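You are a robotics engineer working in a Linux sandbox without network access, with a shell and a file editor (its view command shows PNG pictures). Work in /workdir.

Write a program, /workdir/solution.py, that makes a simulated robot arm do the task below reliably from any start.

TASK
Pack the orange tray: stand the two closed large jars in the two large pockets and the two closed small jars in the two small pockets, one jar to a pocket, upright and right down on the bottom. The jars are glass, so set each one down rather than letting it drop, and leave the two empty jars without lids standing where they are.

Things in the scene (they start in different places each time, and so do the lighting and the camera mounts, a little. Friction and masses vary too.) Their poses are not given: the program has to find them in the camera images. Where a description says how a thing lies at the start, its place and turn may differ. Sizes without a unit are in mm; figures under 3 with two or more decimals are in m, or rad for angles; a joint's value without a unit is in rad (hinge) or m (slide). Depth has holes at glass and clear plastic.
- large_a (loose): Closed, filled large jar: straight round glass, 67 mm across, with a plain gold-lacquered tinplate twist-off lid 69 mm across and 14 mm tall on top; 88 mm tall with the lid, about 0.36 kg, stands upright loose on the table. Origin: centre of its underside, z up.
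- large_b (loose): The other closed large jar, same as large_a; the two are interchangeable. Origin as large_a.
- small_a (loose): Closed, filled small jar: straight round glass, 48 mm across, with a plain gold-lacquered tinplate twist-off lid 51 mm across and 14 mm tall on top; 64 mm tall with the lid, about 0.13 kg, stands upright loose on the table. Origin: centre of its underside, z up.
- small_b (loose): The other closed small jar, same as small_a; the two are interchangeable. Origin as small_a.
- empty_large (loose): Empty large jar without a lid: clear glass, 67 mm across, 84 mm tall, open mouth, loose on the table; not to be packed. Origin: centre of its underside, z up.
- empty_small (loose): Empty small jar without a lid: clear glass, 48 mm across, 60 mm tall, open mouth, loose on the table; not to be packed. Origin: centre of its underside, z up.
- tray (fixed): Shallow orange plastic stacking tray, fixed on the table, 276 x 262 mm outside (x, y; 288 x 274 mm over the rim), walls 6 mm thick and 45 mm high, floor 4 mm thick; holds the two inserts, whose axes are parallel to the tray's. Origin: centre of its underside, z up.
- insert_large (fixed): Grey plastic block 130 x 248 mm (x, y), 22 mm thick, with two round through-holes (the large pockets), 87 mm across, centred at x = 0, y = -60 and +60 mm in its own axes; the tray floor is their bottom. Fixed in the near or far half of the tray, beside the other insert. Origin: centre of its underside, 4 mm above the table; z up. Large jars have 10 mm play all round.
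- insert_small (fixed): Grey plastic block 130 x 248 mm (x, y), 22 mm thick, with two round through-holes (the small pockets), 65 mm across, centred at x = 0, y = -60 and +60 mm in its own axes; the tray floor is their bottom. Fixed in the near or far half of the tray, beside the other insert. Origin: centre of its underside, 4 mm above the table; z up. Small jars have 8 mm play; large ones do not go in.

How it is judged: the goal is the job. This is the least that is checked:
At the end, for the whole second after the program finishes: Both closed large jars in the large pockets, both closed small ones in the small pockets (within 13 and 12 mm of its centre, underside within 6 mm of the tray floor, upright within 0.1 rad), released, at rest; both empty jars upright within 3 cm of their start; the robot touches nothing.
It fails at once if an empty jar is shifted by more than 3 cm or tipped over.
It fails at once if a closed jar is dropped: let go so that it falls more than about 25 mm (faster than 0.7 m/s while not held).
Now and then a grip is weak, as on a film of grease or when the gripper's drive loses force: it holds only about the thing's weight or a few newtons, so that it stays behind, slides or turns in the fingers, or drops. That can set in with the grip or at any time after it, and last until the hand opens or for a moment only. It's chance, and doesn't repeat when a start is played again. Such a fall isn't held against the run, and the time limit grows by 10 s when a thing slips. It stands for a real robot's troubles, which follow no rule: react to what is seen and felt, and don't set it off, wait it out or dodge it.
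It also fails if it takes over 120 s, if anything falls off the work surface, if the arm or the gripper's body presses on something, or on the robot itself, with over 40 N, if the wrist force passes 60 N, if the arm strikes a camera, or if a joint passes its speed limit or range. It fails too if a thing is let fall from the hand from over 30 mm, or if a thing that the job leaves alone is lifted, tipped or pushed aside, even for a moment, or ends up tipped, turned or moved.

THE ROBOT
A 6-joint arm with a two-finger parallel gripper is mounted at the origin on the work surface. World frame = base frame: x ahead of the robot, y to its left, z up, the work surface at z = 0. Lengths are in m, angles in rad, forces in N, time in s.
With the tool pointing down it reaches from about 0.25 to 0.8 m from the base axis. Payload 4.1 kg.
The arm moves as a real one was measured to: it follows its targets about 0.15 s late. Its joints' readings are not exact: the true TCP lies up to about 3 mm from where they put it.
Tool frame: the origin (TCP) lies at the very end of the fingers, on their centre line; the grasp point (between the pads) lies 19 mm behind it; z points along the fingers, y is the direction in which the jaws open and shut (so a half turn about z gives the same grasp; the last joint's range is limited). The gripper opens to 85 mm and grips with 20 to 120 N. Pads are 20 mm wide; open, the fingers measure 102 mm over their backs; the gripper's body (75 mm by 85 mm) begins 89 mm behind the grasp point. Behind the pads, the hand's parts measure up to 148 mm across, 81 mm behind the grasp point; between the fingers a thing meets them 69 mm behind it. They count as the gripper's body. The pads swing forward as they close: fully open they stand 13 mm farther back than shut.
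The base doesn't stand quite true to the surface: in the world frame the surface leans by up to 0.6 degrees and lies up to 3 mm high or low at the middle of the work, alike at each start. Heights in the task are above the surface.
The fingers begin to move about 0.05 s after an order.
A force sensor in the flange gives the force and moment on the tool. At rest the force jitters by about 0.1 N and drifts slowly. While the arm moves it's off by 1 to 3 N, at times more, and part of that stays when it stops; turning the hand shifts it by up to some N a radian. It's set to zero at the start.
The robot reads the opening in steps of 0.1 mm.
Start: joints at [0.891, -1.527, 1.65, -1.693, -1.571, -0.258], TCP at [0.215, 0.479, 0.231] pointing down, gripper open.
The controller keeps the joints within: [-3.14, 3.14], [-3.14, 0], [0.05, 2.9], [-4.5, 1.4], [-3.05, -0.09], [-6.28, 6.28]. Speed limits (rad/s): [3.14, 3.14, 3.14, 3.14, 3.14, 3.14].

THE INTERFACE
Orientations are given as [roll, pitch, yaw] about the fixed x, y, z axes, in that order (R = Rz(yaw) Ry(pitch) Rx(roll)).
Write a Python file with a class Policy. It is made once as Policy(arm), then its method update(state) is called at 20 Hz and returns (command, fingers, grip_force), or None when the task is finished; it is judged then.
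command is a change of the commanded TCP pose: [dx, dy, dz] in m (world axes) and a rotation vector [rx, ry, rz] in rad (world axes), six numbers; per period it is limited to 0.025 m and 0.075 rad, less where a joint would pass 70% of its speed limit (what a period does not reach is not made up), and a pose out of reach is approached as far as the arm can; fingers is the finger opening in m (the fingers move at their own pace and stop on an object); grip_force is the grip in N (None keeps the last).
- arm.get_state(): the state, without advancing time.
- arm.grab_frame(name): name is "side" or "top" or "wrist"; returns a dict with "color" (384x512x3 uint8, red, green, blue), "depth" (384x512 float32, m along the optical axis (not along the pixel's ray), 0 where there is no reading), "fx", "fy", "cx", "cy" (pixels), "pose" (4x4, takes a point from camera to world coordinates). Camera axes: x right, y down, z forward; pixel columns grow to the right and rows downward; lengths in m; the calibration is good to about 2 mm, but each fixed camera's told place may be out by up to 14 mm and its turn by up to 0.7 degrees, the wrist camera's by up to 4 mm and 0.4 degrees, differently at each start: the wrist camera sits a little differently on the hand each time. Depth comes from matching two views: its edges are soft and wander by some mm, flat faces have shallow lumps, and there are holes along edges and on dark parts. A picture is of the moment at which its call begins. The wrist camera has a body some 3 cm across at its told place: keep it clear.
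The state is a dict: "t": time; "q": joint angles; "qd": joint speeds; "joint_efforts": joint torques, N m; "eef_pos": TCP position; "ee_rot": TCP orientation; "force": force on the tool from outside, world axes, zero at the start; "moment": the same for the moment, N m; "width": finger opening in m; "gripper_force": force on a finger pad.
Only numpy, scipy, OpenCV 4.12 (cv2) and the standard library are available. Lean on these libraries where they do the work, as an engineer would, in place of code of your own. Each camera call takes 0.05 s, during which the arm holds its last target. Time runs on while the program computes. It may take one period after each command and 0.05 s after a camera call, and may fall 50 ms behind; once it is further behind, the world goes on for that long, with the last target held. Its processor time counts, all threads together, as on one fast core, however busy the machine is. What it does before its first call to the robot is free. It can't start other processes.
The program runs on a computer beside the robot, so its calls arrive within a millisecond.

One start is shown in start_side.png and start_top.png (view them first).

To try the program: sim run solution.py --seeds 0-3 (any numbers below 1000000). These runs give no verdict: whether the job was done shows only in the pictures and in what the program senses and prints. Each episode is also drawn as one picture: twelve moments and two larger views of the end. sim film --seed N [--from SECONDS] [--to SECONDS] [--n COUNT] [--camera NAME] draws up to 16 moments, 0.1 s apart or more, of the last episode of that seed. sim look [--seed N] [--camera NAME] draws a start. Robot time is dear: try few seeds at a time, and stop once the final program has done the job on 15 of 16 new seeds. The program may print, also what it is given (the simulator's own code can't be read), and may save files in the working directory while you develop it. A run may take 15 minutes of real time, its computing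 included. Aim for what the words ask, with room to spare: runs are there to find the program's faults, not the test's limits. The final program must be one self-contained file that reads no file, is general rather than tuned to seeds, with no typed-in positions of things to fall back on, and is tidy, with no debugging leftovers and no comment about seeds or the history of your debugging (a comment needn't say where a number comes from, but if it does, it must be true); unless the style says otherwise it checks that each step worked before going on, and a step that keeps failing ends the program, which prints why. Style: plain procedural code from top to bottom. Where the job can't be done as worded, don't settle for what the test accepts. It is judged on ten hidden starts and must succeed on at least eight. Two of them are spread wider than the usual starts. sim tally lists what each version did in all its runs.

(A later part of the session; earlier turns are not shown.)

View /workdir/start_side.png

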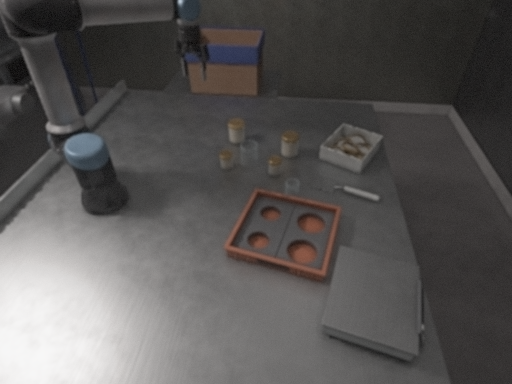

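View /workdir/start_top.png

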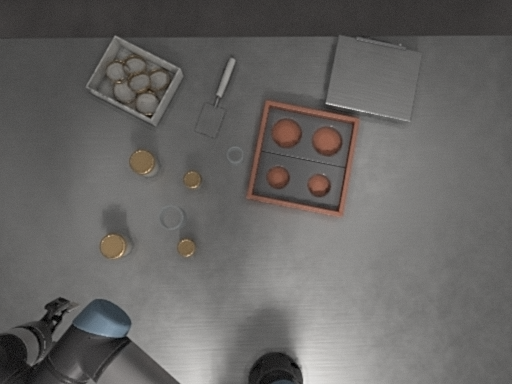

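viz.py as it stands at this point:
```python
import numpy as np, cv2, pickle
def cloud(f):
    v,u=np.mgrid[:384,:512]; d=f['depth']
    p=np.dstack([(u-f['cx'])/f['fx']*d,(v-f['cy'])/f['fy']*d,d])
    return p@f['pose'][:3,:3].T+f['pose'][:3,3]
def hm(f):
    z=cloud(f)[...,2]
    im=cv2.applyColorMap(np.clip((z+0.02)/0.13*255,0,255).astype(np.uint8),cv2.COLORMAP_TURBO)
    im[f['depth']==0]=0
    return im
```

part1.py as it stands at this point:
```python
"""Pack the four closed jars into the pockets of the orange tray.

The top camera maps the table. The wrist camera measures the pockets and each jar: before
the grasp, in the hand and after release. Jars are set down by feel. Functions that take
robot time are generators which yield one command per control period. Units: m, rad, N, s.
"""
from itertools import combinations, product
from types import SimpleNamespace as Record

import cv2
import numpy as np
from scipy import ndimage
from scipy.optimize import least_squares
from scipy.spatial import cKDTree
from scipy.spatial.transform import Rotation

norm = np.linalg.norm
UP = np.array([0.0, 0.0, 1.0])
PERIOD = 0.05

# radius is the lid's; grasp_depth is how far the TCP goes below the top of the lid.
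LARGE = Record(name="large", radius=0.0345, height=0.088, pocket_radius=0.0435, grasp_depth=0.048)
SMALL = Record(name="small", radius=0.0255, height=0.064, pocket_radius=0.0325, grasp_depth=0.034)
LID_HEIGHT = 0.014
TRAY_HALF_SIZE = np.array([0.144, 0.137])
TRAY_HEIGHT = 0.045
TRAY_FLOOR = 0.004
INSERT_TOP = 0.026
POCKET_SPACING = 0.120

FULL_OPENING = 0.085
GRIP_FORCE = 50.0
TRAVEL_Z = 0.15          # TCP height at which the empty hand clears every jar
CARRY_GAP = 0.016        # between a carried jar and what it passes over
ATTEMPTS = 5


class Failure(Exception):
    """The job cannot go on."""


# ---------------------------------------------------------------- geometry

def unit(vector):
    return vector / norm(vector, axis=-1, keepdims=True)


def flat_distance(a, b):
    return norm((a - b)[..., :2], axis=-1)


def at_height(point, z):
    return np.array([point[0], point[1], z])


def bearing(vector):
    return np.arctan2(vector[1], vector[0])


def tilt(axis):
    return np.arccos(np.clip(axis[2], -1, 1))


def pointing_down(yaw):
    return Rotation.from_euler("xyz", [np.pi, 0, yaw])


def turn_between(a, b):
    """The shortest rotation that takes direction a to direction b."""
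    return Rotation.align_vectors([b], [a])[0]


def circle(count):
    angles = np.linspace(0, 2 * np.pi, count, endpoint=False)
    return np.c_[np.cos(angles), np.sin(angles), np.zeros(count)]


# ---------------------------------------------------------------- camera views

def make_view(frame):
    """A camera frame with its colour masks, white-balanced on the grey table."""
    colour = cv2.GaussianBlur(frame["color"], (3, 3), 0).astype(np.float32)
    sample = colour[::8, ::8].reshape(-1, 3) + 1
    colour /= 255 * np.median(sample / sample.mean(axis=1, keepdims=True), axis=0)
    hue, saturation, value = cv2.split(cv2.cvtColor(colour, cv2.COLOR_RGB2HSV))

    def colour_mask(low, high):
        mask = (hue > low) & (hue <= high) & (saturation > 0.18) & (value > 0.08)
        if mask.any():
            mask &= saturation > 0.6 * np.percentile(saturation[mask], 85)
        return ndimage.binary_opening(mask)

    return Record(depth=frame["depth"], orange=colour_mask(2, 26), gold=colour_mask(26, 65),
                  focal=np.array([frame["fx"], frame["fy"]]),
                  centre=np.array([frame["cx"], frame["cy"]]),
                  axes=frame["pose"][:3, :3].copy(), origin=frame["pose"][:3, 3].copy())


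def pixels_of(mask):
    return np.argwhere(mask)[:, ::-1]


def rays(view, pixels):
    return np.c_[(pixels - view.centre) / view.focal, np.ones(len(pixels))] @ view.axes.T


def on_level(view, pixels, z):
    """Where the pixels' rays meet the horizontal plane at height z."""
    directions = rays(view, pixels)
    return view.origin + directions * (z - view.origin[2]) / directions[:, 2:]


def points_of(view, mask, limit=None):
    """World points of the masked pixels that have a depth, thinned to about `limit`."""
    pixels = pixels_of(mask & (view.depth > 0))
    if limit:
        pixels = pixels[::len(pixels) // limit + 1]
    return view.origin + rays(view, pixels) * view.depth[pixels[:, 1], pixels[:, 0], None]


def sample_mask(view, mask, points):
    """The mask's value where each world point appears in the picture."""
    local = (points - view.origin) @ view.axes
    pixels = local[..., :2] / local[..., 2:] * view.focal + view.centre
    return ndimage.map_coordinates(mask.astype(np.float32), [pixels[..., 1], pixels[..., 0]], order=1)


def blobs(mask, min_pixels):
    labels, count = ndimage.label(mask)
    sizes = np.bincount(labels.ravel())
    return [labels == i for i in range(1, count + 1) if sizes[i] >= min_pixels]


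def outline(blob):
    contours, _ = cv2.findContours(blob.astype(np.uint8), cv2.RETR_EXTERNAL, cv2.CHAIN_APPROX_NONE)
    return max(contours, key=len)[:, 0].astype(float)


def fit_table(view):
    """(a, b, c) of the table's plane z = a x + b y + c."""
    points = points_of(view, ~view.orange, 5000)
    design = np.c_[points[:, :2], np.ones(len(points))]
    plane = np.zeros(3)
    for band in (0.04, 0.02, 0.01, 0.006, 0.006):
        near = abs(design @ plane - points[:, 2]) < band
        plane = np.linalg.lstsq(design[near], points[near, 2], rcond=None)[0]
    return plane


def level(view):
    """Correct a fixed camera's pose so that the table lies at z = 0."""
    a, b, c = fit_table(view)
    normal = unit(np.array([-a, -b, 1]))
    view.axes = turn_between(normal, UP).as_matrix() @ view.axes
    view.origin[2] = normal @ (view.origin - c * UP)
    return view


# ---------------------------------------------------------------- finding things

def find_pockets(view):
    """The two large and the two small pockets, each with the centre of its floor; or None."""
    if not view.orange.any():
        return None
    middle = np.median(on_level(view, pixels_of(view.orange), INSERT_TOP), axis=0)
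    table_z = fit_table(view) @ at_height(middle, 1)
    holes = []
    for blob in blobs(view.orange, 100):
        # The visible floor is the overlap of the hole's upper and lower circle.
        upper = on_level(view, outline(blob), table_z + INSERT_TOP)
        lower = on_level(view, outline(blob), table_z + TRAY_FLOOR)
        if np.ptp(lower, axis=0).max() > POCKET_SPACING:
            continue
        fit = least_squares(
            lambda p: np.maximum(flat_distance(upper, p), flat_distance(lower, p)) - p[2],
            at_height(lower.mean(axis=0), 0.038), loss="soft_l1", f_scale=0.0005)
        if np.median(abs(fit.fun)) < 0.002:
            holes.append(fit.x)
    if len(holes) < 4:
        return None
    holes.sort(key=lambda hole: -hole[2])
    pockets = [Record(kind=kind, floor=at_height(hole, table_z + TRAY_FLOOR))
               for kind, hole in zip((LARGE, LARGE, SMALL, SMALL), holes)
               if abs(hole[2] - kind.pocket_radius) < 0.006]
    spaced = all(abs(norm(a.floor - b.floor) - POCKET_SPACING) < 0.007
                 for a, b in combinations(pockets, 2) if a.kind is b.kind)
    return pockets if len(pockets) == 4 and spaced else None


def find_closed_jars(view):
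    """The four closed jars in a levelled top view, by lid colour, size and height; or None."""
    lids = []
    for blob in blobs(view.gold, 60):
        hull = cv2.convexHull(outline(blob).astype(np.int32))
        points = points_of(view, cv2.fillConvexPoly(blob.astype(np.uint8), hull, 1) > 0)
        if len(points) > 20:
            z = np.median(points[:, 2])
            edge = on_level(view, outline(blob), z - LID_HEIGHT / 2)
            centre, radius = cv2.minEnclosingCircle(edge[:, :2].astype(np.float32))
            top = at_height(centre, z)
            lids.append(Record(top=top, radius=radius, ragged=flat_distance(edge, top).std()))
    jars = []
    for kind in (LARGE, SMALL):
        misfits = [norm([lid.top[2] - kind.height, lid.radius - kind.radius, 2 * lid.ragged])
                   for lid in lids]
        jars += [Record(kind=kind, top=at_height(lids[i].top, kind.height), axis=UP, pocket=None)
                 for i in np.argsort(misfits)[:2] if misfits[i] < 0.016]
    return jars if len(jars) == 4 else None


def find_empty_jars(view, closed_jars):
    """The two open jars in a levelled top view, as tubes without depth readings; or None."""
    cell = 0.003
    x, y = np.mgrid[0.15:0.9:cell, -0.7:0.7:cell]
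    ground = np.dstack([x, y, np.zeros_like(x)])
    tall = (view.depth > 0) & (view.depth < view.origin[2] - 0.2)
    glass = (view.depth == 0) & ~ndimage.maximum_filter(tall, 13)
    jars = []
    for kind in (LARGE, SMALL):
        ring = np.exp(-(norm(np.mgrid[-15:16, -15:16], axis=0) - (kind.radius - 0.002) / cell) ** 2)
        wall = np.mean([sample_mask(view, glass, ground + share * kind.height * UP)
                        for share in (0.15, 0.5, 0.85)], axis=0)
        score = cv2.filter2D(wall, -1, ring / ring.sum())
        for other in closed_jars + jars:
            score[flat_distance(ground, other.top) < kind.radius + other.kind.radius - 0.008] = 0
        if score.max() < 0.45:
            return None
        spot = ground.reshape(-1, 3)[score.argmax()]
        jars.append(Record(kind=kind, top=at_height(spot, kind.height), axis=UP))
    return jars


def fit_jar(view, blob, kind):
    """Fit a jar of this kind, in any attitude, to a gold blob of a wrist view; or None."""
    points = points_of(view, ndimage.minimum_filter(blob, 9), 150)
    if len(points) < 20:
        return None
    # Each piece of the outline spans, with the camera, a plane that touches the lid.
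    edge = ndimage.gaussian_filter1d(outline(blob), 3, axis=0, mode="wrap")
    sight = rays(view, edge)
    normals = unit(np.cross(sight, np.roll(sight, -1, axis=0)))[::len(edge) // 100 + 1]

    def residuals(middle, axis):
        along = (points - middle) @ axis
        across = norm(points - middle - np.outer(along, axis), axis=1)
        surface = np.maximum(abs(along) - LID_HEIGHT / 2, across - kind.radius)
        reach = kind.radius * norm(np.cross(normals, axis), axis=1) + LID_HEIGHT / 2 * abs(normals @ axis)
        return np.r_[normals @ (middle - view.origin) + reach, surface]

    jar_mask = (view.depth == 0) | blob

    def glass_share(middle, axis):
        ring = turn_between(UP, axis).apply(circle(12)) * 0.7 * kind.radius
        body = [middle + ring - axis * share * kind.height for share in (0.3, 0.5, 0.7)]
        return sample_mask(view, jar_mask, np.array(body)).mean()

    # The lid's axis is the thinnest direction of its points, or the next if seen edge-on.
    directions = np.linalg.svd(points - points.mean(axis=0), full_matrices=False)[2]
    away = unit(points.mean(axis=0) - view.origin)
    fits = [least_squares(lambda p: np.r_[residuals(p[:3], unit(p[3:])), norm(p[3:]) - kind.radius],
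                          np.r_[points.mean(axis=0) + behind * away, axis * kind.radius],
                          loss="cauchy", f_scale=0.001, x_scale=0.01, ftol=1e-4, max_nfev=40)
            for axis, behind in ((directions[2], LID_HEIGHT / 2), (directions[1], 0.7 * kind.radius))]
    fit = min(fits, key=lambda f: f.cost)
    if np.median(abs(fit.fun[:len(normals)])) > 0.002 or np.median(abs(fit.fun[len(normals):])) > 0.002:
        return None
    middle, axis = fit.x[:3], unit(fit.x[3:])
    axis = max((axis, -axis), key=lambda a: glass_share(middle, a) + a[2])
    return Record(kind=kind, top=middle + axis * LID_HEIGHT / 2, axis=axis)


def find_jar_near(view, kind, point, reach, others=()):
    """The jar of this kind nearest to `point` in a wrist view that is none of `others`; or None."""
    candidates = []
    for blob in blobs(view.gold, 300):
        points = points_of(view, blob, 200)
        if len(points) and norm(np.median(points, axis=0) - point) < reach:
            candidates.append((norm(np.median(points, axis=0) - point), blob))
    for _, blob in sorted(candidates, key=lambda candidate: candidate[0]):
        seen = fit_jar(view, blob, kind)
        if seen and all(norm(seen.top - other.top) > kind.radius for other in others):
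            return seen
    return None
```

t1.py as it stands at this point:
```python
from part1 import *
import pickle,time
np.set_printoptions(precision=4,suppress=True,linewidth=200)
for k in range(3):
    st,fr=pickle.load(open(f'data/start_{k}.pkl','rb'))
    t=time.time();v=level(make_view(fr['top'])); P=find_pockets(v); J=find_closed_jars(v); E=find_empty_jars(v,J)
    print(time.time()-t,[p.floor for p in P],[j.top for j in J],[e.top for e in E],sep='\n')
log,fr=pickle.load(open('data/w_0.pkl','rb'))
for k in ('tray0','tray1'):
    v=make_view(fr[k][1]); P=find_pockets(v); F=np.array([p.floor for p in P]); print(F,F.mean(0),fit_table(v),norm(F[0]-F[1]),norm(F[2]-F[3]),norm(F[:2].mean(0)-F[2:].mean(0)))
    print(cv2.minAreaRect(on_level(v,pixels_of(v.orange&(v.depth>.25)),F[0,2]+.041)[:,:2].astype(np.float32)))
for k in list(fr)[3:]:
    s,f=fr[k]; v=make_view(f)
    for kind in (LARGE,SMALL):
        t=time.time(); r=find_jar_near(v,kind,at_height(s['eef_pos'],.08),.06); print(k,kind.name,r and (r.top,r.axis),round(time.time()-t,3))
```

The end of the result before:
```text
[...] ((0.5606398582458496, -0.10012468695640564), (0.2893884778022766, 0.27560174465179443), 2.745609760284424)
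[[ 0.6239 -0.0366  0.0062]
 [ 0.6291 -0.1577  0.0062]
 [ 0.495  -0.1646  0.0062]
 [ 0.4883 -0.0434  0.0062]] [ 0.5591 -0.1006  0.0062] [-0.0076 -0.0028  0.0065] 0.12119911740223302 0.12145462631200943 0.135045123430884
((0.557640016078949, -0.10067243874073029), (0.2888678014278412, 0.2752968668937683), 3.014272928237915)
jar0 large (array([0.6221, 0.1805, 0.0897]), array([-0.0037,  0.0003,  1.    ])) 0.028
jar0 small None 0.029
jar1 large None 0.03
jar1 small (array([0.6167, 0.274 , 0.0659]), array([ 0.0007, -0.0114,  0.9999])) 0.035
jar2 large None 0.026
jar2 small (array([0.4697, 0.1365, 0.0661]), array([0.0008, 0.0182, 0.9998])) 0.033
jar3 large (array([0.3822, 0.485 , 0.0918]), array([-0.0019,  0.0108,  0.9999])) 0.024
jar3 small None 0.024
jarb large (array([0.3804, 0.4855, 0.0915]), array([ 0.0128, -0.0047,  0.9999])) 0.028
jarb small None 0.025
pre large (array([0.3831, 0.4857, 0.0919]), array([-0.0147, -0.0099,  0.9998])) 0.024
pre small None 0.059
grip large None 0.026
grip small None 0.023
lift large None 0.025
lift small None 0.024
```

```bash
cd /workdir; cat > t2.py <<'E'
from part1 import *
import pickle,time
np.set_printoptions(precision=4,suppress=True,linewidth=200)
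log,fr=pickle.load(open('data/w_0.pkl','rb'))
from viz import cloud
rows=[]
for k,z in (('pre',.092),('lift',.121)):
    s,f=fr[k]; v=make_view(f); c=f['color'][...,::-1].copy()
    Z=cloud(f)[...,2]
    rows.append(np.hstack([c,c*v.gold[...,None],cv2.applyColorMap(np.clip((Z-z+.01)/.02*255,0,255).astype(np.uint8),cv2.COLORMAP_TURBO)]))
cv2.imwrite('m.png',np.vstack(rows))
E
python3 t2.py
```

View /workdir/m.png

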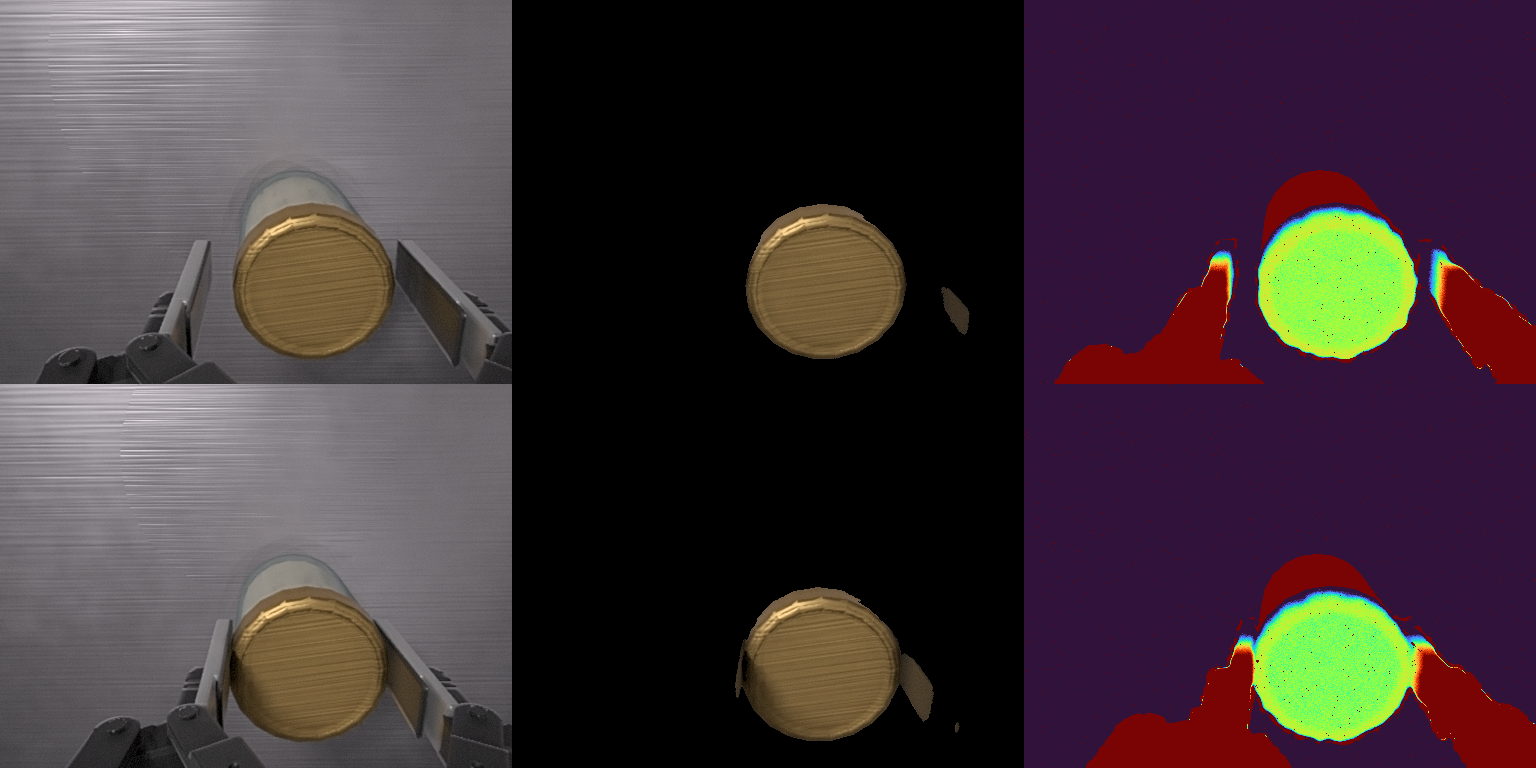

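```bash
cd /workdir; python3 - <<'E'
s=open('part1.py').read()
a=s.index('def find_pockets'); b=s.index('def find_closed_jars')
s=s[:a]+'''def find_tray(view):
    """The tray from its rim, with its four pockets and the centres of their floors; or None."""
    parts = blobs(view.orange, 0.04 * view.orange.sum())
    if not parts:
        return None
    pixels = pixels_of(np.any(parts, axis=0) & (view.depth > 0.6 * view.origin[2]))
    table_z = fit_table(view) @ at_height(on_level(view, pixels, TRAY_HEIGHT).mean(axis=0), 1)
    rim = on_level(view, pixels, table_z + TRAY_HEIGHT)
    centre, size, degrees = cv2.minAreaRect(rim[:, :2].astype(np.float32))
    if abs(np.sort(size) - np.sort(TRAY_SIZE)).max() > 0.018 * view.origin[2]:
        return None
    centre = at_height(centre, table_z + TRAY_FLOOR)

    def layout(quarter_turns):
        turn = Rotation.from_euler("z", degrees + 90 * quarter_turns, degrees=True)
        return Record(centre=centre, turn=turn, pockets=[
            Record(kind=kind, floor=centre + turn.apply(POCKET_OFFSET * [x, y, 0]))
            for kind, x in ((LARGE, 1), (SMALL, -1)) for y in (1, -1)])

    def match(tray):
        """How well orange floor shows inside the pockets and grey insert around them."""
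        inside, around = (np.array([p.floor + circle(24) * (p.kind.pocket_radius + margin)
                                    for p in tray.pockets]) + 0.01 * UP for margin in (-0.006, 0.006))
        return (sample_mask(view, view.orange, inside) - sample_mask(view, view.orange, around)).mean()

    tray = max(map(layout, range(4)), key=match)
    return tray if match(tray) > 0.6 else None


'''+s[b:]
s=s.replace('TRAY_HALF_SIZE = np.array([0.144, 0.137])','TRAY_SIZE = np.array([0.288, 0.274])').replace('POCKET_SPACING = 0.120','POCKET_OFFSET = np.array([0.066, 0.060, 0.0])')
s=s.replace('import combinations, product','import product').replace('0.6 * np.percentile','0.52 * np.percentile')
s=s.replace('''def fit_jar(''','''def lid_blobs(view):
    """The gold blobs of a wrist view, without the thin flaps that the pads mirror."""
    for blob in blobs(view.gold, 300):
        filled = cv2.fillPoly(blob.astype(np.uint8), [outline(blob).astype(np.int32)], 1)
        inset = cv2.distanceTransform(filled, cv2.DIST_L2, 5)
        radius = 0.45 * inset.max()
        for core in blobs(inset > radius, 30):
            yield cv2.distanceTransform((~core).astype(np.uint8), cv2.DIST_L2, 5) <= radius


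def fit_jar(''').replace('''    for blob in blobs(view.gold, 300):
        points''','''    for blob in lid_blobs(view):
        points''')
open('part1.py','w').write(s)
t=open('t1.py').read().replace('find_pockets(v)','find_tray(v).pockets')
open('t1.py','w').write(t)
E
python3 t1.py
cat > part2.py <<'E'


# ---------------------------------------------------------------- planning

def bottom_of(jar):
    return jar.top - jar.axis * jar.kind.height


def middle_of(jar):
    return jar.top - jar.axis * jar.kind.height / 2


def other_jars(scene, jar):
    return [other for other in scene.jars + scene.empties if other is not jar]


def obstacle_points(scene, jar):
    """Points on everything that stands on the table, except this jar."""
    points = [scene.clutter]
    for other in other_jars(scene, jar):
        ring = turn_between(UP, other.axis).apply(circle(36)) * other.kind.radius
        points += [other.top + ring - other.axis * drop for drop in np.arange(0, other.kind.height, 0.02)]
    return np.vstack(points)


def over_tray(scene, points, margin):
    local = (points - scene.tray.centre) @ scene.tray.turn.as_matrix()
    return np.all(abs(local[..., :2]) < TRAY_SIZE / 2 + margin, axis=-1)


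def hand_clearance(points, position, rotation, opening):
    """Least distance from the points to the hand as it advances along its axis to this pose."""
    local = rotation.inv().apply(points - position)
    # Boxes, open to the rear: centre (x, y), half size (x, y), front face (z).
    fingers = (0, 0), (0.011, opening / 2 + 0.009), -0.003
    linkage = (0, 0), (0.02, 0.074), -0.075
    body = (0, 0), (0.038, 0.043), -0.108
    camera = (0.06, -0.02), (0.045, 0.035), -0.165
    return min(norm(np.maximum(np.c_[abs(local[:, :2] - centre) - half, local[:, 2] - front], 0), axis=1).min()
               for centre, half, front in (fingers, linkage, body, camera))


def opening_for(kind):
    return min(FULL_OPENING, 2 * kind.radius + 0.016)


def plan_grasp(robot, scene, jar):
    """The hand pose along the jar's axis that leaves most room beside the fingers."""
    points = obstacle_points(scene, jar)
    position = jar.top - jar.axis * jar.kind.grasp_depth
    outward = (bearing(jar.top) + bearing(scene.tray.centre)) / 2
    options = []
    for yaw in outward + np.radians(np.arange(-90, 91, 10)):
        rotation = turn_between(UP, jar.axis) * pointing_down(yaw)
        clearance = hand_clearance(points, position, rotation, opening_for(jar.kind))
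        turn = (rotation * robot.rotation.inv()).magnitude()
        options.append((min(clearance, 0.03) - 0.002 * turn, clearance, rotation))
    _, clearance, rotation = max(options, key=lambda option: option[0])
    if clearance < 0.003:
        raise Failure(f"no room for the fingers around a {jar.kind.name} jar")
    return position, rotation


def plan_route(scene, jar, goal):
    """A smooth path for the underside of the jar to above `goal`: low, and around other jars."""
    start = at_height(bottom_of(jar), 0)
    end = at_height(goal, 0)
    handles = np.vstack([np.zeros(3), 0.12 * circle(12), 0.28 * circle(12)])
    s = np.linspace(0, 1, 50)[:, None]
    routes = np.array([(1 - s) ** 3 * start + 3 * s * (1 - s) ** 2 * (start + leave)
                       + 3 * s ** 2 * (1 - s) * (end + arrive) + s ** 3 * end
                       for leave, arrive in product(handles, handles)])
    points = obstacle_points(scene, jar)
    rim_z = scene.tray.centre[2] - TRAY_FLOOR + TRAY_HEIGHT
    tall = points[points[:, 2] > rim_z + 0.003]
    gaps = cKDTree(tall[:, :2]).query(routes[..., :2], distance_upper_bound=0.15)[0] - jar.kind.radius
    reach = norm(routes, axis=-1)
    toll = (1 + 8 * np.clip(1 - gaps / 0.06, 0, 1) ** 2 + 30 * (gaps < 0.012)
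            + 2 * over_tray(scene, routes, jar.kind.radius) + 100 * ((reach < 0.3) | (reach > 0.76)))
    route = routes[np.argmin((toll[:, 1:] * norm(np.diff(routes, axis=1), axis=-1)).sum(axis=1))]
    beneath = cKDTree(route[:, :2]).query(tall[:, :2])[0] < jar.kind.radius + 0.012
    return route + UP * (tall[beneath, 2].max(initial=rim_z) + CARRY_GAP)


# ---------------------------------------------------------------- moving

def command(robot, position, rotation):
    step = np.r_[position - robot.position, (rotation * robot.rotation.inv()).as_rotvec()]
    robot.position, robot.rotation = position, rotation
    yield step, robot.opening, GRIP_FORCE


def wait(robot, seconds):
    for _ in range(round(seconds / PERIOD)):
        yield from command(robot, robot.position, robot.rotation)


def measured_pose(robot):
    return np.array(robot.state["eef_pos"]), Rotation.from_euler("xyz", robot.state["ee_rot"])


def settle(robot):
    """Wait for the arm to arrive; if it cannot, carry on from where it stands."""
    for _ in range(20):
        position, rotation = measured_pose(robot)
        if norm(position - robot.position) < 0.0006 and (rotation * robot.rotation.inv()).magnitude() < 0.004:
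            return
        yield from wait(robot, PERIOD)
    if norm(position - robot.position) > 0.004:
        robot.position, robot.rotation = position, rotation


def move(robot, waypoints, rotation=None, speed=0.4, acceleration=1.2, alarm=None):
    """Move smoothly through the waypoints. Stops short and returns False if `alarm` goes off."""
    path = np.vstack([robot.position, waypoints])
    distance = np.r_[0, np.cumsum(norm(np.diff(path, axis=0), axis=1))]
    start = robot.rotation
    turn = np.zeros(3) if rotation is None else (rotation * start.inv()).as_rotvec()
    duration = max(np.pi / 2 * distance[-1] / speed, np.pi * np.sqrt(distance[-1] / acceleration / 2),
                   np.pi / 2 * norm(turn) / TURN_SPEED, PERIOD)
    for phase in np.linspace(0, np.pi, int(np.ceil(duration / PERIOD)) + 1)[1:]:
        if alarm and alarm():
            return False
        share = (1 - np.cos(phase)) / 2
        position = np.array([np.interp(share * distance[-1], distance, column) for column in path.T])
        yield from command(robot, position, Rotation.from_rotvec(share * turn) * start)
    return True


def travel(robot, position, rotation):
    """Take the empty hand up and over the jars to a pose, on an arc around the base."""
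    if robot.position[2] < TRAVEL_Z - 0.02:
        yield from move(robot, at_height(robot.position, TRAVEL_Z))
    ends = [[bearing(p), norm(p[:2]), p[2]] for p in (robot.position, position)]
    angle, radius, z = np.linspace(*ends, 20).T
    yield from move(robot, np.c_[radius * np.cos(angle), radius * np.sin(angle), z], rotation)
    yield from settle(robot)


def set_fingers(robot, opening):
    robot.opening = opening
    yield from wait(robot, 0.15)
    for _ in range(30):
        before = robot.state["width"]
        yield from wait(robot, PERIOD)
        if abs(robot.state["width"] - before) < 0.0003:
            return


def resting_force(robot):
    readings = []
    for _ in range(3):
        yield from wait(robot, PERIOD)
        readings.append(robot.state["force"])
    return np.mean(readings, axis=0)


def bump_alarm(robot, limit):
    before = np.array(robot.state["force"])
    return lambda: norm(robot.state["force"] - before) > limit


# ---------------------------------------------------------------- looking

def wrist_view(robot):
    view = make_view(robot.arm.grab_frame("wrist"))
    view.origin -= robot.rotation.apply(robot.camera_error)
    return view


def top_view(robot):
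    return level(make_view(robot.arm.grab_frame("top")))


def map_table(robot):
    """Find the tray, the six jars and everything else on the table with the top camera."""
    for _ in range(ATTEMPTS):
        view = top_view(robot)
        tray = find_tray(view)
        jars = find_closed_jars(view)
        empties = jars and find_empty_jars(view, jars)
        if tray and empties:
            break
        yield from wait(robot, 0.1)
    else:
        missing = "the tray" if not tray else "four closed jars" if not jars else "two empty jars"
        raise Failure(f"the top camera does not show {missing}")
    scene = Record(tray=tray, jars=jars, empties=empties, first_view=view)
    points = points_of(view, abs(view.depth - cv2.medianBlur(view.depth, 5)) < 0.008)
    points = points[(points[:, 2] > 0.012) & (points[:, 2] < 0.13)]
    for jar in jars + empties:
        points = points[flat_distance(points, jar.top) > jar.kind.radius + 0.015]
    on_tray = over_tray(scene, points, 0.01)
    points[on_tray, 2] = np.minimum(points[on_tray, 2], TRAY_HEIGHT)
    scene.clutter = points
    return scene


def measure_tray(robot, scene):
    """Measure the tray with the wrist camera and shift the top camera's map to agree with it."""
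    for attempt in range(ATTEMPTS):
        outward = unit(at_height(scene.tray.centre, 0))
        position = at_height(scene.tray.centre + 0.02 * outward, 0.28 + 0.01 * attempt)
        side = bearing(scene.tray.turn.apply([1, 0, 0]))
        yaw = side + np.pi / 2 * round((bearing(outward) + 0.4 - side) / (np.pi / 2))
        yield from travel(robot, position, pointing_down(yaw))
        tray = find_tray(wrist_view(robot))
        if tray:
            break
    else:
        raise Failure("the wrist camera does not show the tray")
    scene.shift = tray.centre - scene.tray.centre
    scene.tray = tray
    scene.clutter += scene.shift
    for jar in scene.jars + scene.empties:
        jar.top = jar.top + scene.shift


def calibrate_wrist_camera(robot, scene):
    """Find the wrist camera's sideways error from how a lid seems to move as the hand turns."""
    for jar in sorted(scene.jars, key=lambda jar: flat_distance(jar.top, robot.position)):
        sightings = []
        for yaw in bearing(jar.top) + np.array([0.7, -0.7]):
            yield from travel(robot, at_height(jar.top, TRAVEL_Z), pointing_down(yaw))
            sightings.append((find_jar_near(wrist_view(robot), jar.kind, jar.top, 0.05), robot.rotation))
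        (first, first_turn), (second, second_turn) = sightings
        if first and second and norm(first.top - second.top) < 0.015:
            change = (first_turn.as_matrix() - second_turn.as_matrix())[:2, :2]
            robot.camera_error = at_height(np.linalg.solve(change, (first.top - second.top)[:2]), 0)
            return
    raise Failure("the wrist camera does not show any lid")


def sight_jar(robot, scene, jar, reach):
    """Update the jar's pose from a wrist picture. Returns whether it was seen."""
    for _ in range(2):
        seen = find_jar_near(wrist_view(robot), jar.kind, jar.top, reach, other_jars(scene, jar))
        if seen:
            jar.top = seen.top
            jar.axis = seen.axis if tilt(seen.axis) > 0.05 else UP
            return True
    return False


def locate_jar(robot, scene, jar):
    """Go above where the jar should be and measure it."""
    rotation = plan_grasp(robot, scene, jar)[1]
    yaw = bearing(rotation.apply([1, 0, 0]))
    for z, reach in ((TRAVEL_Z, 0.06), (0.3, 0.3)):
        yield from travel(robot, at_height(jar.top, z), pointing_down(yaw))
        if sight_jar(robot, scene, jar, reach):
            return
    raise Failure(f"a {jar.kind.name} jar is nowhere to be seen")


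def is_seated(jar, pocket):
    offset = bottom_of(jar) - pocket.floor
    return tilt(jar.axis) < 0.08 and norm(offset[:2]) < 0.013 and abs(offset[2]) < 0.005


# ---------------------------------------------------------------- handling jars

def is_gripping(robot, jar):
    return abs(robot.state["width"] - 2 * jar.kind.radius) < 0.009


def grasp(robot, jar, position, rotation):
    """Advance along the hand's axis to the pose and grip. Returns whether the jar is held."""
    robot.opening = opening_for(jar.kind)
    back = rotation.apply(-UP)
    yield from move(robot, position + back * 0.08, rotation)
    yield from settle(robot)
    if not (yield from move(robot, position, speed=0.12, alarm=bump_alarm(robot, 8))):
        return False
    yield from settle(robot)
    yield from set_fingers(robot, 2 * jar.kind.radius - 0.02)
    return is_gripping(robot, jar)


def carry(robot, scene, jar, waypoints, speed=0.22):
    """Take the held jar's underside through the waypoints, turning the jar upright, and look at it.

    Returns whether it arrived and is still in the hand.
    """
    turn = turn_between(jar.axis, UP)
    hand_offset = turn.apply(robot.position - bottom_of(jar))
    top_in_hand = robot.rotation.inv().apply(jar.top - robot.position)
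    bumped = bump_alarm(robot, 12)
    arrived = yield from move(robot, waypoints + hand_offset, turn * robot.rotation, speed, 0.7,
                              lambda: bumped() or not is_gripping(robot, jar))
    jar.top = robot.state["eef_pos"] + robot.rotation.apply(top_in_hand)
    yield from settle(robot)
    return sight_jar(robot, scene, jar, 0.07) and arrived and is_gripping(robot, jar)


def lower_until_supported(robot, depth):
    """Sink by at most `depth` until something carries the jar. Returns whether it does."""
    hanging = yield from resting_force(robot)
    step = TOUCH_SPEED * PERIOD
    for _ in range(int(depth / step)):
        yield from command(robot, robot.position - step * UP, robot.rotation)
        if robot.state["force"][2] - hanging[2] > 4:
            yield from command(robot, robot.position + 2 * step * UP, robot.rotation)
            return True
    return False


def release(robot, jar):
    yield from set_fingers(robot, opening_for(jar.kind))
    yield from move(robot, robot.position + robot.rotation.apply(-UP) * 0.1, speed=0.25)
    yield from settle(robot)


def put_in_pocket(robot, scene, jar, pocket):
    """One try at taking the jar from where it stands to the pocket."""
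    if (yield from grasp(robot, jar, *plan_grasp(robot, scene, jar))):
        start_z = jar.top[2]
        if (yield from carry(robot, scene, jar, bottom_of(jar) + 0.012 * UP)) and jar.top[2] > start_z + 0.008:
            route = plan_route(scene, jar, pocket.floor)
            for leg in (route[0], route, pocket.floor + 0.03 * UP, pocket.floor + 0.006 * UP):
                if not (yield from carry(robot, scene, jar, leg)):
                    break
            if is_gripping(robot, jar):
                yield from lower_until_supported(robot, bottom_of(jar)[2] - pocket.floor[2] + 0.008)
    yield from release(robot, jar)


def pack_jar(robot, scene, jar, pocket):
    for _ in range(ATTEMPTS):
        yield from locate_jar(robot, scene, jar)
        if tilt(jar.axis) > 0.8:
            raise Failure("lying")
        yield from put_in_pocket(robot, scene, jar, pocket)
        if sight_jar(robot, scene, jar, 0.07) and is_seated(jar, pocket):
            jar.pocket = pocket
            return
        print(f"A {jar.kind.name} jar is not seated in its pocket; trying again.")
    raise Failure(f"a {jar.kind.name} jar is not in its pocket after {ATTEMPTS} tries")


def pack_tray(robot):
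    scene = yield from map_table(robot)
    yield from calibrate_wrist_camera(robot, scene)
    yield from measure_tray(robot, scene)
    for jar in sorted(scene.jars, key=lambda jar: flat_distance(jar.top, scene.tray.centre)):
        free = [pocket for pocket in scene.tray.pockets
                if pocket.kind is jar.kind and all(other.pocket is not pocket for other in scene.jars)]
        yield from pack_jar(robot, scene, jar, max(free, key=lambda p: flat_distance(p.floor, jar.top)))
    print("All four jars are seated.")


class Policy:
    def __init__(self, arm):
        self.robot = Record(arm=arm, state=arm.get_state(), opening=FULL_OPENING, camera_error=np.zeros(3))
        self.robot.position, self.robot.rotation = measured_pose(self.robot)
        self.commands = pack_tray(self.robot)

    def update(self, state):
        self.robot.state = state
        try:
            return next(self.commands, None)
        except Failure as reason:
            print(f"Stopped: {reason}.")
            return None
E
sed -i 's/^ATTEMPTS = 5/TURN_SPEED = 1.35\nTOUCH_SPEED = 0.014\nATTEMPTS = 5/' part1.py
cat part1.py part2.py > solution.py
cat > devtail.py <<'E'

# ---- development logging (not part of the solution)
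import pickle, glob, inspect, os, traceback
np.set_printoptions(precision=4,suppress=True,linewidth=200)
EV=[];LOG=[];FR=[];RB=[None]
def ev(*a): EV.append(f"{RB[0].state['t']:.2f} "+' '.join(map(str,a)))
def _wrap(name,show):
    f=globals().get(name)
    if f is None: return
    if inspect.isgeneratorfunction(f):
        def g(*a,**k):
            r=yield from f(*a,**k); ev(name,*show(r,*a)); return r
    else:
        def g(*a,**k):
            r=f(*a,**k); ev(name,*show(r,*a)); return r
    globals()[name]=g
_wrap('sight_jar',lambda r,rb,sc,j,*a:(r,j.kind.name,'fr',len(FR)-1,'bot',bottom_of(j),'tilt',round(tilt(j.axis),2),'inhand',(rb.rotation.inv().apply(j.top-rb.position)*1000).round(1),'w',round(rb.state['width'],4)))
def _seat(r,j,p):
    print(f"{RB[0].state['t']:.1f}",j.kind.name,'seated',r,((bottom_of(j)-p.floor)*1000).round(1),round(tilt(j.axis),2)); return (r,)
_wrap('is_seated',_seat)
_wrap('calibrate_wrist_camera',lambda r,rb,sc:(rb.camera_error,))
_wrap('measure_tray',lambda r,rb,sc:(sc.shift,sc.tray.centre,[j.top for j in sc.jars+sc.empties]))
_wrap('plan_route',lambda r,*a:(r[0],r[25],r[-1]))
for n in ('grasp','carry','lower_until_supported','release','stand_up','regrip'): _wrap(n,lambda r,rb,*a:(r,rb.position))
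class _Arm:
    def __init__(s,a): s.a=a
    def get_state(s): return s.a.get_state()
    def grab_frame(s,n):
        f=s.a.grab_frame(n); FR.append((n,RB[0].state,f)); return f
_P=Policy
class Policy(_P):
    def __init__(s,arm): _P.__init__(s,_Arm(arm)); RB[0]=s.robot
    def update(s,st):
        try: r=_P.update(s,st)
        except Exception: print(traceback.format_exc()); r=None
        LOG.append((st,s.robot.position,s.robot.opening))
        if len(LOG)==1: s.k=len(glob.glob('/workdir/data/run_*.txt')); print('log',s.k); s.n=-1
        if len(EV)!=s.n: s.n=len(EV); open(f'/workdir/data/run_{s.k}.txt','w').write('\n'.join(EV)+'\n')
        if r is None: pickle.dump((LOG,FR),open(f'/workdir/data/run_{s.k}.pkl','wb'))
        return r
E
cat solution.py devtail.py > dev.py; sim run dev.py --seeds 1-2; cat data/run_0.txt
```

```text
0.1557455062866211
[array([0.5417, 0.019 , 0.004 ]), array([ 0.5685, -0.0979,  0.004 ]), array([ 0.413 , -0.0104,  0.004 ]), array([ 0.4398, -0.1274,  0.004 ])]
[array([0.4589, 0.2113, 0.088 ]), array([0.6058, 0.1896, 0.088 ]), array([0.4983, 0.3243, 0.064 ]), array([0.6761, 0.0338, 0.064 ])]
[array([0.42 , 0.395, 0.088]), array([0.369, 0.281, 0.064])]
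0.16305184364318848
[array([ 0.5415, -0.2705,  0.004 ]), array([ 0.5168, -0.3879,  0.004 ]), array([ 0.4123, -0.2433,  0.004 ]), array([ 0.3876, -0.3607,  0.004 ])]
[array([0.429 , 0.3241, 0.088 ]), array([0.6016, 0.1208, 0.088 ]), array([0.5153, 0.1954, 0.064 ]), array([0.4834, 0.0038, 0.064 ])]
[array([0.519, 0.419, 0.088]), array([0.552, 0.044, 0.064])]
0.14774703979492188
[array([ 0.6345, -0.0422,  0.004 ]), array([ 0.6395, -0.1621,  0.004 ]), array([ 0.5026, -0.0478,  0.004 ]), array([ 0.5076, -0.1677,  0.004 ])]
[array([0.6348, 0.1741, 0.088 ]), array([0.3945, 0.4794, 0.088 ]), array([0.6298, 0.2672, 0.064 ]), array([0.4824, 0.1305, 0.064 ])]
[array([0.729, 0.236, 0.088]), array([0.462, 0.221, 0.064])]
[[ 0.624  -0.0371  0.0062]
 [ 0.6296 -0.157   0.0062]
 [ 0.4921 -0.0433  0.0062]
 [ 0.4977 -0.1631  0.0062]] [ 0.5609 -0.1001  0.0062] [-0.0079  0.0006  0.0069] 0.12000000000000001 0.12000000000000001 0.1320000000000001
((0.5608569383621216, -0.10012902319431305), (0.2899429202079773, 0.2761671245098114), 2.655205726623535)
[[ 0.6205 -0.0375  0.0062]
 [ 0.6267 -0.1573  0.0062]
 [ 0.4887 -0.0443  0.0062]
 [ 0.4949 -0.1641  0.0062]] [ 0.5577 -0.1008  0.0062] [-0.0082 -0.004   0.0065] 0.11999999999999998 0.12 0.1320000000000001
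((0.5577273964881897, -0.10078983008861542), (0.2896016538143158, 0.2761863172054291), 2.9617421627044678)
jar0 large (array([0.6227, 0.1803, 0.0898]), array([ 0.0045, -0.0195,  0.9998])) 0.044
jar0 small None 0.037
jar1 large None 0.04
jar1 small (array([0.6174, 0.2742, 0.0659]), array([-0.0025, -0.003 ,  1.    ])) 0.043
jar2 large None 0.036
jar2 small (array([0.47  , 0.1363, 0.066 ]), array([-0.0171, -0.0124,  0.9998])) 0.039
jar3 large (array([0.3827, 0.4852, 0.0917]), array([ 0.0028, -0.0097,  0.9999])) 0.034
jar3 small None 0.029
jarb large (array([0.3825, 0.4823, 0.0916]), array([ 0.0031, -0.0122,  0.9999])) 0.029
jarb small None 0.024
pre large (array([0.3838, 0.4833, 0.0918]), array([-0.0061, -0.0076,  1.    ])) 0.031
pre small None 0.065
grip large (array([0.3835, 0.4869, 0.0917]), array([-0.0148, -0.0096,  0.9998])) 0.028
grip small None 0.031
lift large (array([0.3831, 0.4864, 0.1204]), array([-0.0089, -0.0137,  0.9999])) 0.037
lift small None 0.03
seed 1: ran (40.5 s, 0.2 s of it while the program computed)
  peaks (forces smoothed over 0.04 s; joint_speed as a share of its limit): {'wrist_N': 22.58, 'joint_speed': 0.42}
  printed:
    log 1
    16.4 small seated True [-1.3  0.  -0.6] 0.0
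    21.9 large seated False [-114.7  307.    -4.1] 0.0
    A large jar is not seated in its pocket; trying again.
    26.0 large seated False [-118.7  305.8   -4.1] 0.0
    A large jar is not seated in its pocket; trying again.
    30.2 large seated False [-123.2  307.2   -3.9] 0.0
    A large jar is not seated in its pocket; trying again.
    34.9 large seated False [-128.3  304.5   -4. ] 0.0
    A large jar is not seated in its pocket; trying again.
    39.1 large seated False [-133.5  304.5   -3.8] 0.0
    A large jar is not seated in its pocket; trying again.
    Stopped: a large jar is not in its pocket after 5 tries.
seed 2: ran (75.94 s, 0.14 s of it while the program computed)
  peaks (forces smoothed over 0.04 s; joint_speed as a share of its limit): {'wrist_N': 23.04, 'joint_speed': 0.42}
  printed:
    log 0
    19.1 small seated True [-0.7 -0.3 -0.5] 0.0
    25.4 large seated False [ 80.  510.2  -5. ] 0.0
    A large jar is not seated in its pocket; trying again.
    38.0 large seated True [ 0.4 -0.9 -1.2] 0.0
    51.3 small seated True [ 0.9 -1.  -0.5] 0.0
    57.8 large seated False [-113.4  597.1   -3.6] 0.0
    A large jar is not seated in its pocket; trying again.
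    61.9 large seated False [-116.   596.1   -3.5] 0.0
    A large jar is not seated in its pocket; trying again.
    66.1 large seated False [-118.2  595.8   -3.7] 0.0
    A large jar is not seated in its pocket; trying again.
    70.3 large seated False [-121.8  595.2   -3.4] 0.0
    A large jar is not seated in its pocket; trying again.
    74.5 large seated False [-126.5  595.3   -3.4] 0.0
    A large jar is not seated in its pocket; trying again.
    Stopped: a large jar is not in its pocket after 5 tries.
seed 1 drawn, picture: /workdir/pics/film_6_1.png
seed 2 drawn, picture: /workdir/pics/film_6_2.png
2 run
3.44 calibrate_wrist_camera [-0.0026 -0.0004  0.    ]
6.49 measure_tray [-0.0131  0.0012  0.0005] [ 0.4515 -0.3144  0.0045] [array([0.4159, 0.3253, 0.0885]), array([0.5885, 0.122 , 0.0885]), array([0.5022, 0.1967, 0.0645]), array([0.4703, 0.005 , 0.0645]), array([0.5059, 0.4202, 0.0885]), array([0.5389, 0.0452, 0.0645])]
8.24 sight_jar True small fr 4 bot [ 0.4696  0.008  -0.0001] tilt 0.0 inhand [-0.6 -3.  86.1] w 0.085
10.49 grasp True [0.4696 0.008  0.0299]
10.99 sight_jar True small fr 5 bot [0.4698 0.0079 0.0107] tilt 0.0 inhand [  0.2   0.1 -32.9] w 0.0483
10.99 carry True [0.4696 0.008  0.0419]
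10.99 plan_route [0.4698 0.0079 0.0615] [ 0.2899 -0.1502  0.0615] [ 0.3748 -0.36    0.0615]
11.89 sight_jar True small fr 6 bot [0.4699 0.0081 0.0616] tilt 0.0 inhand [  0.3  -0.1 -33. ] w 0.0483
11.89 carry True [0.4696 0.008  0.0927]
15.69 sight_jar True small fr 7 bot [ 0.3747 -0.3597  0.0618] tilt 0.0 inhand [  0.3  -0.4 -33.3] w 0.0483
15.69 carry True [ 0.3745 -0.3601  0.0926]
16.39 sight_jar True small fr 8 bot [ 0.3754 -0.3603  0.0351] tilt 0.0 inhand [  0.8  -0.  -33.9] w 0.0483
16.39 carry True [ 0.3746 -0.3604  0.0653]
17.09 sight_jar True small fr 9 bot [ 0.3744 -0.3598  0.0105] tilt 0.0 inhand [  0.4  -0.3 -33.8] w 0.0483
17.09 carry True [ 0.374  -0.36    0.0407]
17.94 lower_until_supported True [ 0.374  -0.36    0.0337]
19.09 release None [ 0.374  -0.36    0.1337]
19.09 sight_jar True small fr 10 bot [ 0.3741 -0.3603  0.004 ] tilt 0.0 inhand [ 0.   0.3 65.7] w 0.0669
19.09 is_seated True
21.59 sight_jar True large fr 11 bot [ 0.5864  0.126  -0.0002] tilt 0.0 inhand [-0.8 -4.5 62.2] w 0.0669
23.79 grasp True [0.5864 0.126  0.0398]
24.24 sight_jar True large fr 12 bot [0.5864 0.1265 0.0043] tilt 0.0 inhand [  0.2  -0.4 -46.5] w 0.0668
24.24 carry False [0.5864 0.126  0.0458]
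25.44 release None [0.5864 0.126  0.1458]
25.44 sight_jar True large fr 13 bot [ 0.5842  0.1239 -0.0005] tilt 0.0 inhand [-2.7  1.3 58.3] w 0.085
25.44 is_seated False
25.84 sight_jar True large fr 14 bot [ 0.5843  0.1238 -0.0004] tilt 0.0 inhand [ 0.1  0.1 62.4] w 0.085
28.04 grasp True [0.5843 0.1238 0.0396]
28.64 sight_jar True large fr 15 bot [0.5843 0.1244 0.0104] tilt 0.0 inhand [  0.2  -0.5 -46.8] w 0.0668
28.64 carry True [0.5843 0.1238 0.0516]
28.64 plan_route [0.5843 0.1244 0.0615] [ 0.6883 -0.1167  0.0615] [ 0.5042 -0.3863  0.0615]
29.64 sight_jar True large fr 16 bot [0.5845 0.1243 0.0615] tilt 0.0 inhand [  0.3  -0.4 -46.8] w 0.0668
29.64 carry True [0.5843 0.1238 0.1027]
34.59 sight_jar True large fr 17 bot [ 0.5045 -0.3857  0.0616] tilt 0.0 inhand [  0.8  -0.9 -46.9] w 0.0668
34.59 carry True [ 0.504  -0.3868  0.1027]
35.29 sight_jar True large fr 18 bot [ 0.5039 -0.3864  0.035 ] tilt 0.0 inhand [  0.6  -0.9 -47.4] w 0.0668
35.29 carry True [ 0.5036 -0.3874  0.0756]
35.99 sight_jar True large fr 19 bot [ 0.5043 -0.3865  0.0104] tilt 0.0 inhand [  0.6  -0.7 -47.3] w 0.0668
35.99 carry True [ 0.5039 -0.3873  0.0511]
36.89 lower_until_supported True [ 0.5039 -0.3873  0.0434]
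38.04 release None [ 0.5039 -0.3873  0.1434]
38.04 sight_jar True large fr 20 bot [ 0.5046 -0.3872  0.0033] tilt 0.0 inhand [ 0.7  0.1 52.1] w 0.085
38.04 is_seated True
40.74 sight_jar True small fr 21 bot [0.5013 0.1997 0.0003] tilt 0.0 inhand [ 0.4 -3.1 85.7] w 0.085
42.99 grasp True [0.5013 0.1997 0.0303]
43.49 sight_jar True small fr 22 bot [0.5016 0.2003 0.0112] tilt 0.0 inhand [  0.5  -0.4 -32.9] w 0.0483
43.49 carry True [0.5013 0.1997 0.0423]
43.49 plan_route [0.5016 0.2003 0.0615] [0.4266 0.0411 0.0615] [ 0.3988 -0.2424  0.0615]
44.39 sight_jar True small fr 23 bot [0.5018 0.2    0.0616] tilt 0.0 inhand [  0.6  -0.1 -32.9] w 0.0483
44.39 carry True [0.5013 0.1997 0.0927]
47.94 sight_jar True small fr 24 bot [ 0.3987 -0.2417  0.0619] tilt 0.0 inhand [  0.7  -0.8 -33.3] w 0.0483
47.94 carry True [ 0.3983 -0.2427  0.0926]
48.64 sight_jar True small fr 25 bot [ 0.399  -0.2428  0.0351] tilt 0.0 inhand [  0.8  -0.4 -33.9] w 0.0483
48.64 carry True [ 0.3984 -0.2434  0.0652]
49.34 sight_jar True small fr 26 bot [ 0.3989 -0.2425  0.0104] tilt 0.0 inhand [  0.9  -0.2 -33.8] w 0.0483
49.34 carry True [ 0.3982 -0.243   0.0406]
50.19 lower_until_supported True [ 0.3982 -0.243   0.0336]
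51.34 release None [ 0.3982 -0.243   0.1336]
51.34 sight_jar True small fr 27 bot [ 0.3996 -0.2434  0.004 ] tilt 0.0 inhand [ 1.2  0.9 65.6] w 0.0669
51.34 is_seated True
53.99 sight_jar True large fr 28 bot [0.4154 0.3284 0.0011] tilt 0.0 inhand [ 2.8 -1.4 60.9] w 0.0669
56.14 grasp True [0.4154 0.3284 0.0411]
56.59 sight_jar True large fr 29 bot [0.4152 0.3288 0.0014] tilt 0.0 inhand [  0.3  -0.4 -42.4] w 0.0667
56.59 carry False [0.4154 0.3284 0.0471]
57.79 release None [0.4154 0.3284 0.1471]
57.79 sight_jar True large fr 30 bot [0.4147 0.3283 0.0009] tilt 0.0 inhand [-0.3 -0.6 58.1] w 0.085
57.79 is_seated False
58.14 sight_jar True large fr 31 bot [0.4162 0.328  0.0009] tilt 0.0 inhand [ 0.2  1.5 61.1] w 0.085
60.29 grasp True [0.4162 0.328  0.0409]
60.74 sight_jar True large fr 32 bot [0.4159 0.3284 0.0059] tilt 0.0 inhand [  0.2  -0.4 -46.9] w 0.0668
60.74 carry False [0.4162 0.328  0.0469]
61.94 release None [0.4162 0.328  0.1469]
61.94 sight_jar True large fr 33 bot [0.4121 0.3274 0.001 ] tilt 0.0 inhand [-1.9 -3.6 57.9] w 0.085
61.94 is_seated False
62.34 sight_jar True large fr 34 bot [0.413  0.3278 0.001 ] tilt 0.0 inhand [ 0.6  0.7 61. ] w 0.085
64.49 grasp True [0.413  0.3278 0.041 ]
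64.94 sight_jar True large fr 35 bot [0.4127 0.3279 0.0057] tilt 0.0 inhand [ -0.   -0.3 -46.7] w 0.0668
64.94 carry False [0.413  0.3278 0.047 ]
66.14 release None [0.413  0.3278 0.147 ]
66.14 sight_jar True large fr 36 bot [0.4099 0.327  0.0008] tilt 0.0 inhand [-1.7 -2.7 58.2] w 0.085
66.14 is_seated False
66.54 sight_jar True large fr 37 bot [0.4097 0.327  0.001 ] tilt 0.0 inhand [-0.1 -0.2 61. ] w 0.085
68.69 grasp True [0.4097 0.327  0.041 ]
69.14 sight_jar True large fr 38 bot [0.4093 0.3273 0.0057] tilt 0.0 inhand [  0.2  -0.5 -46.6] w 0.0668
69.14 carry False [0.4097 0.327  0.047 ]
70.34 release None [0.4097 0.327  0.147 ]
70.34 sight_jar True large fr 39 bot [0.4063 0.3265 0.0011] tilt 0.0 inhand [-1.6 -3.1 57.9] w 0.085
70.34 is_seated False
70.74 sight_jar True large fr 40 bot [0.405  0.3267 0.0011] tilt 0.0 inhand [-0.2 -1.3 60.9] w 0.085
72.89 grasp True [0.405  0.3267 0.0411]
73.34 sight_jar True large fr 41 bot [0.4046 0.3271 0.0057] tilt 0.0 inhand [  0.3  -0.5 -46.6] w 0.0668
73.34 carry False [0.405  0.3267 0.0471]
74.54 release None [0.405  0.3267 0.1471]
74.54 sight_jar True large fr 42 bot [0.4016 0.3265 0.0011] tilt 0.0 inhand [-1.2 -3.2 58. ] w 0.085
74.54 is_seated False
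```

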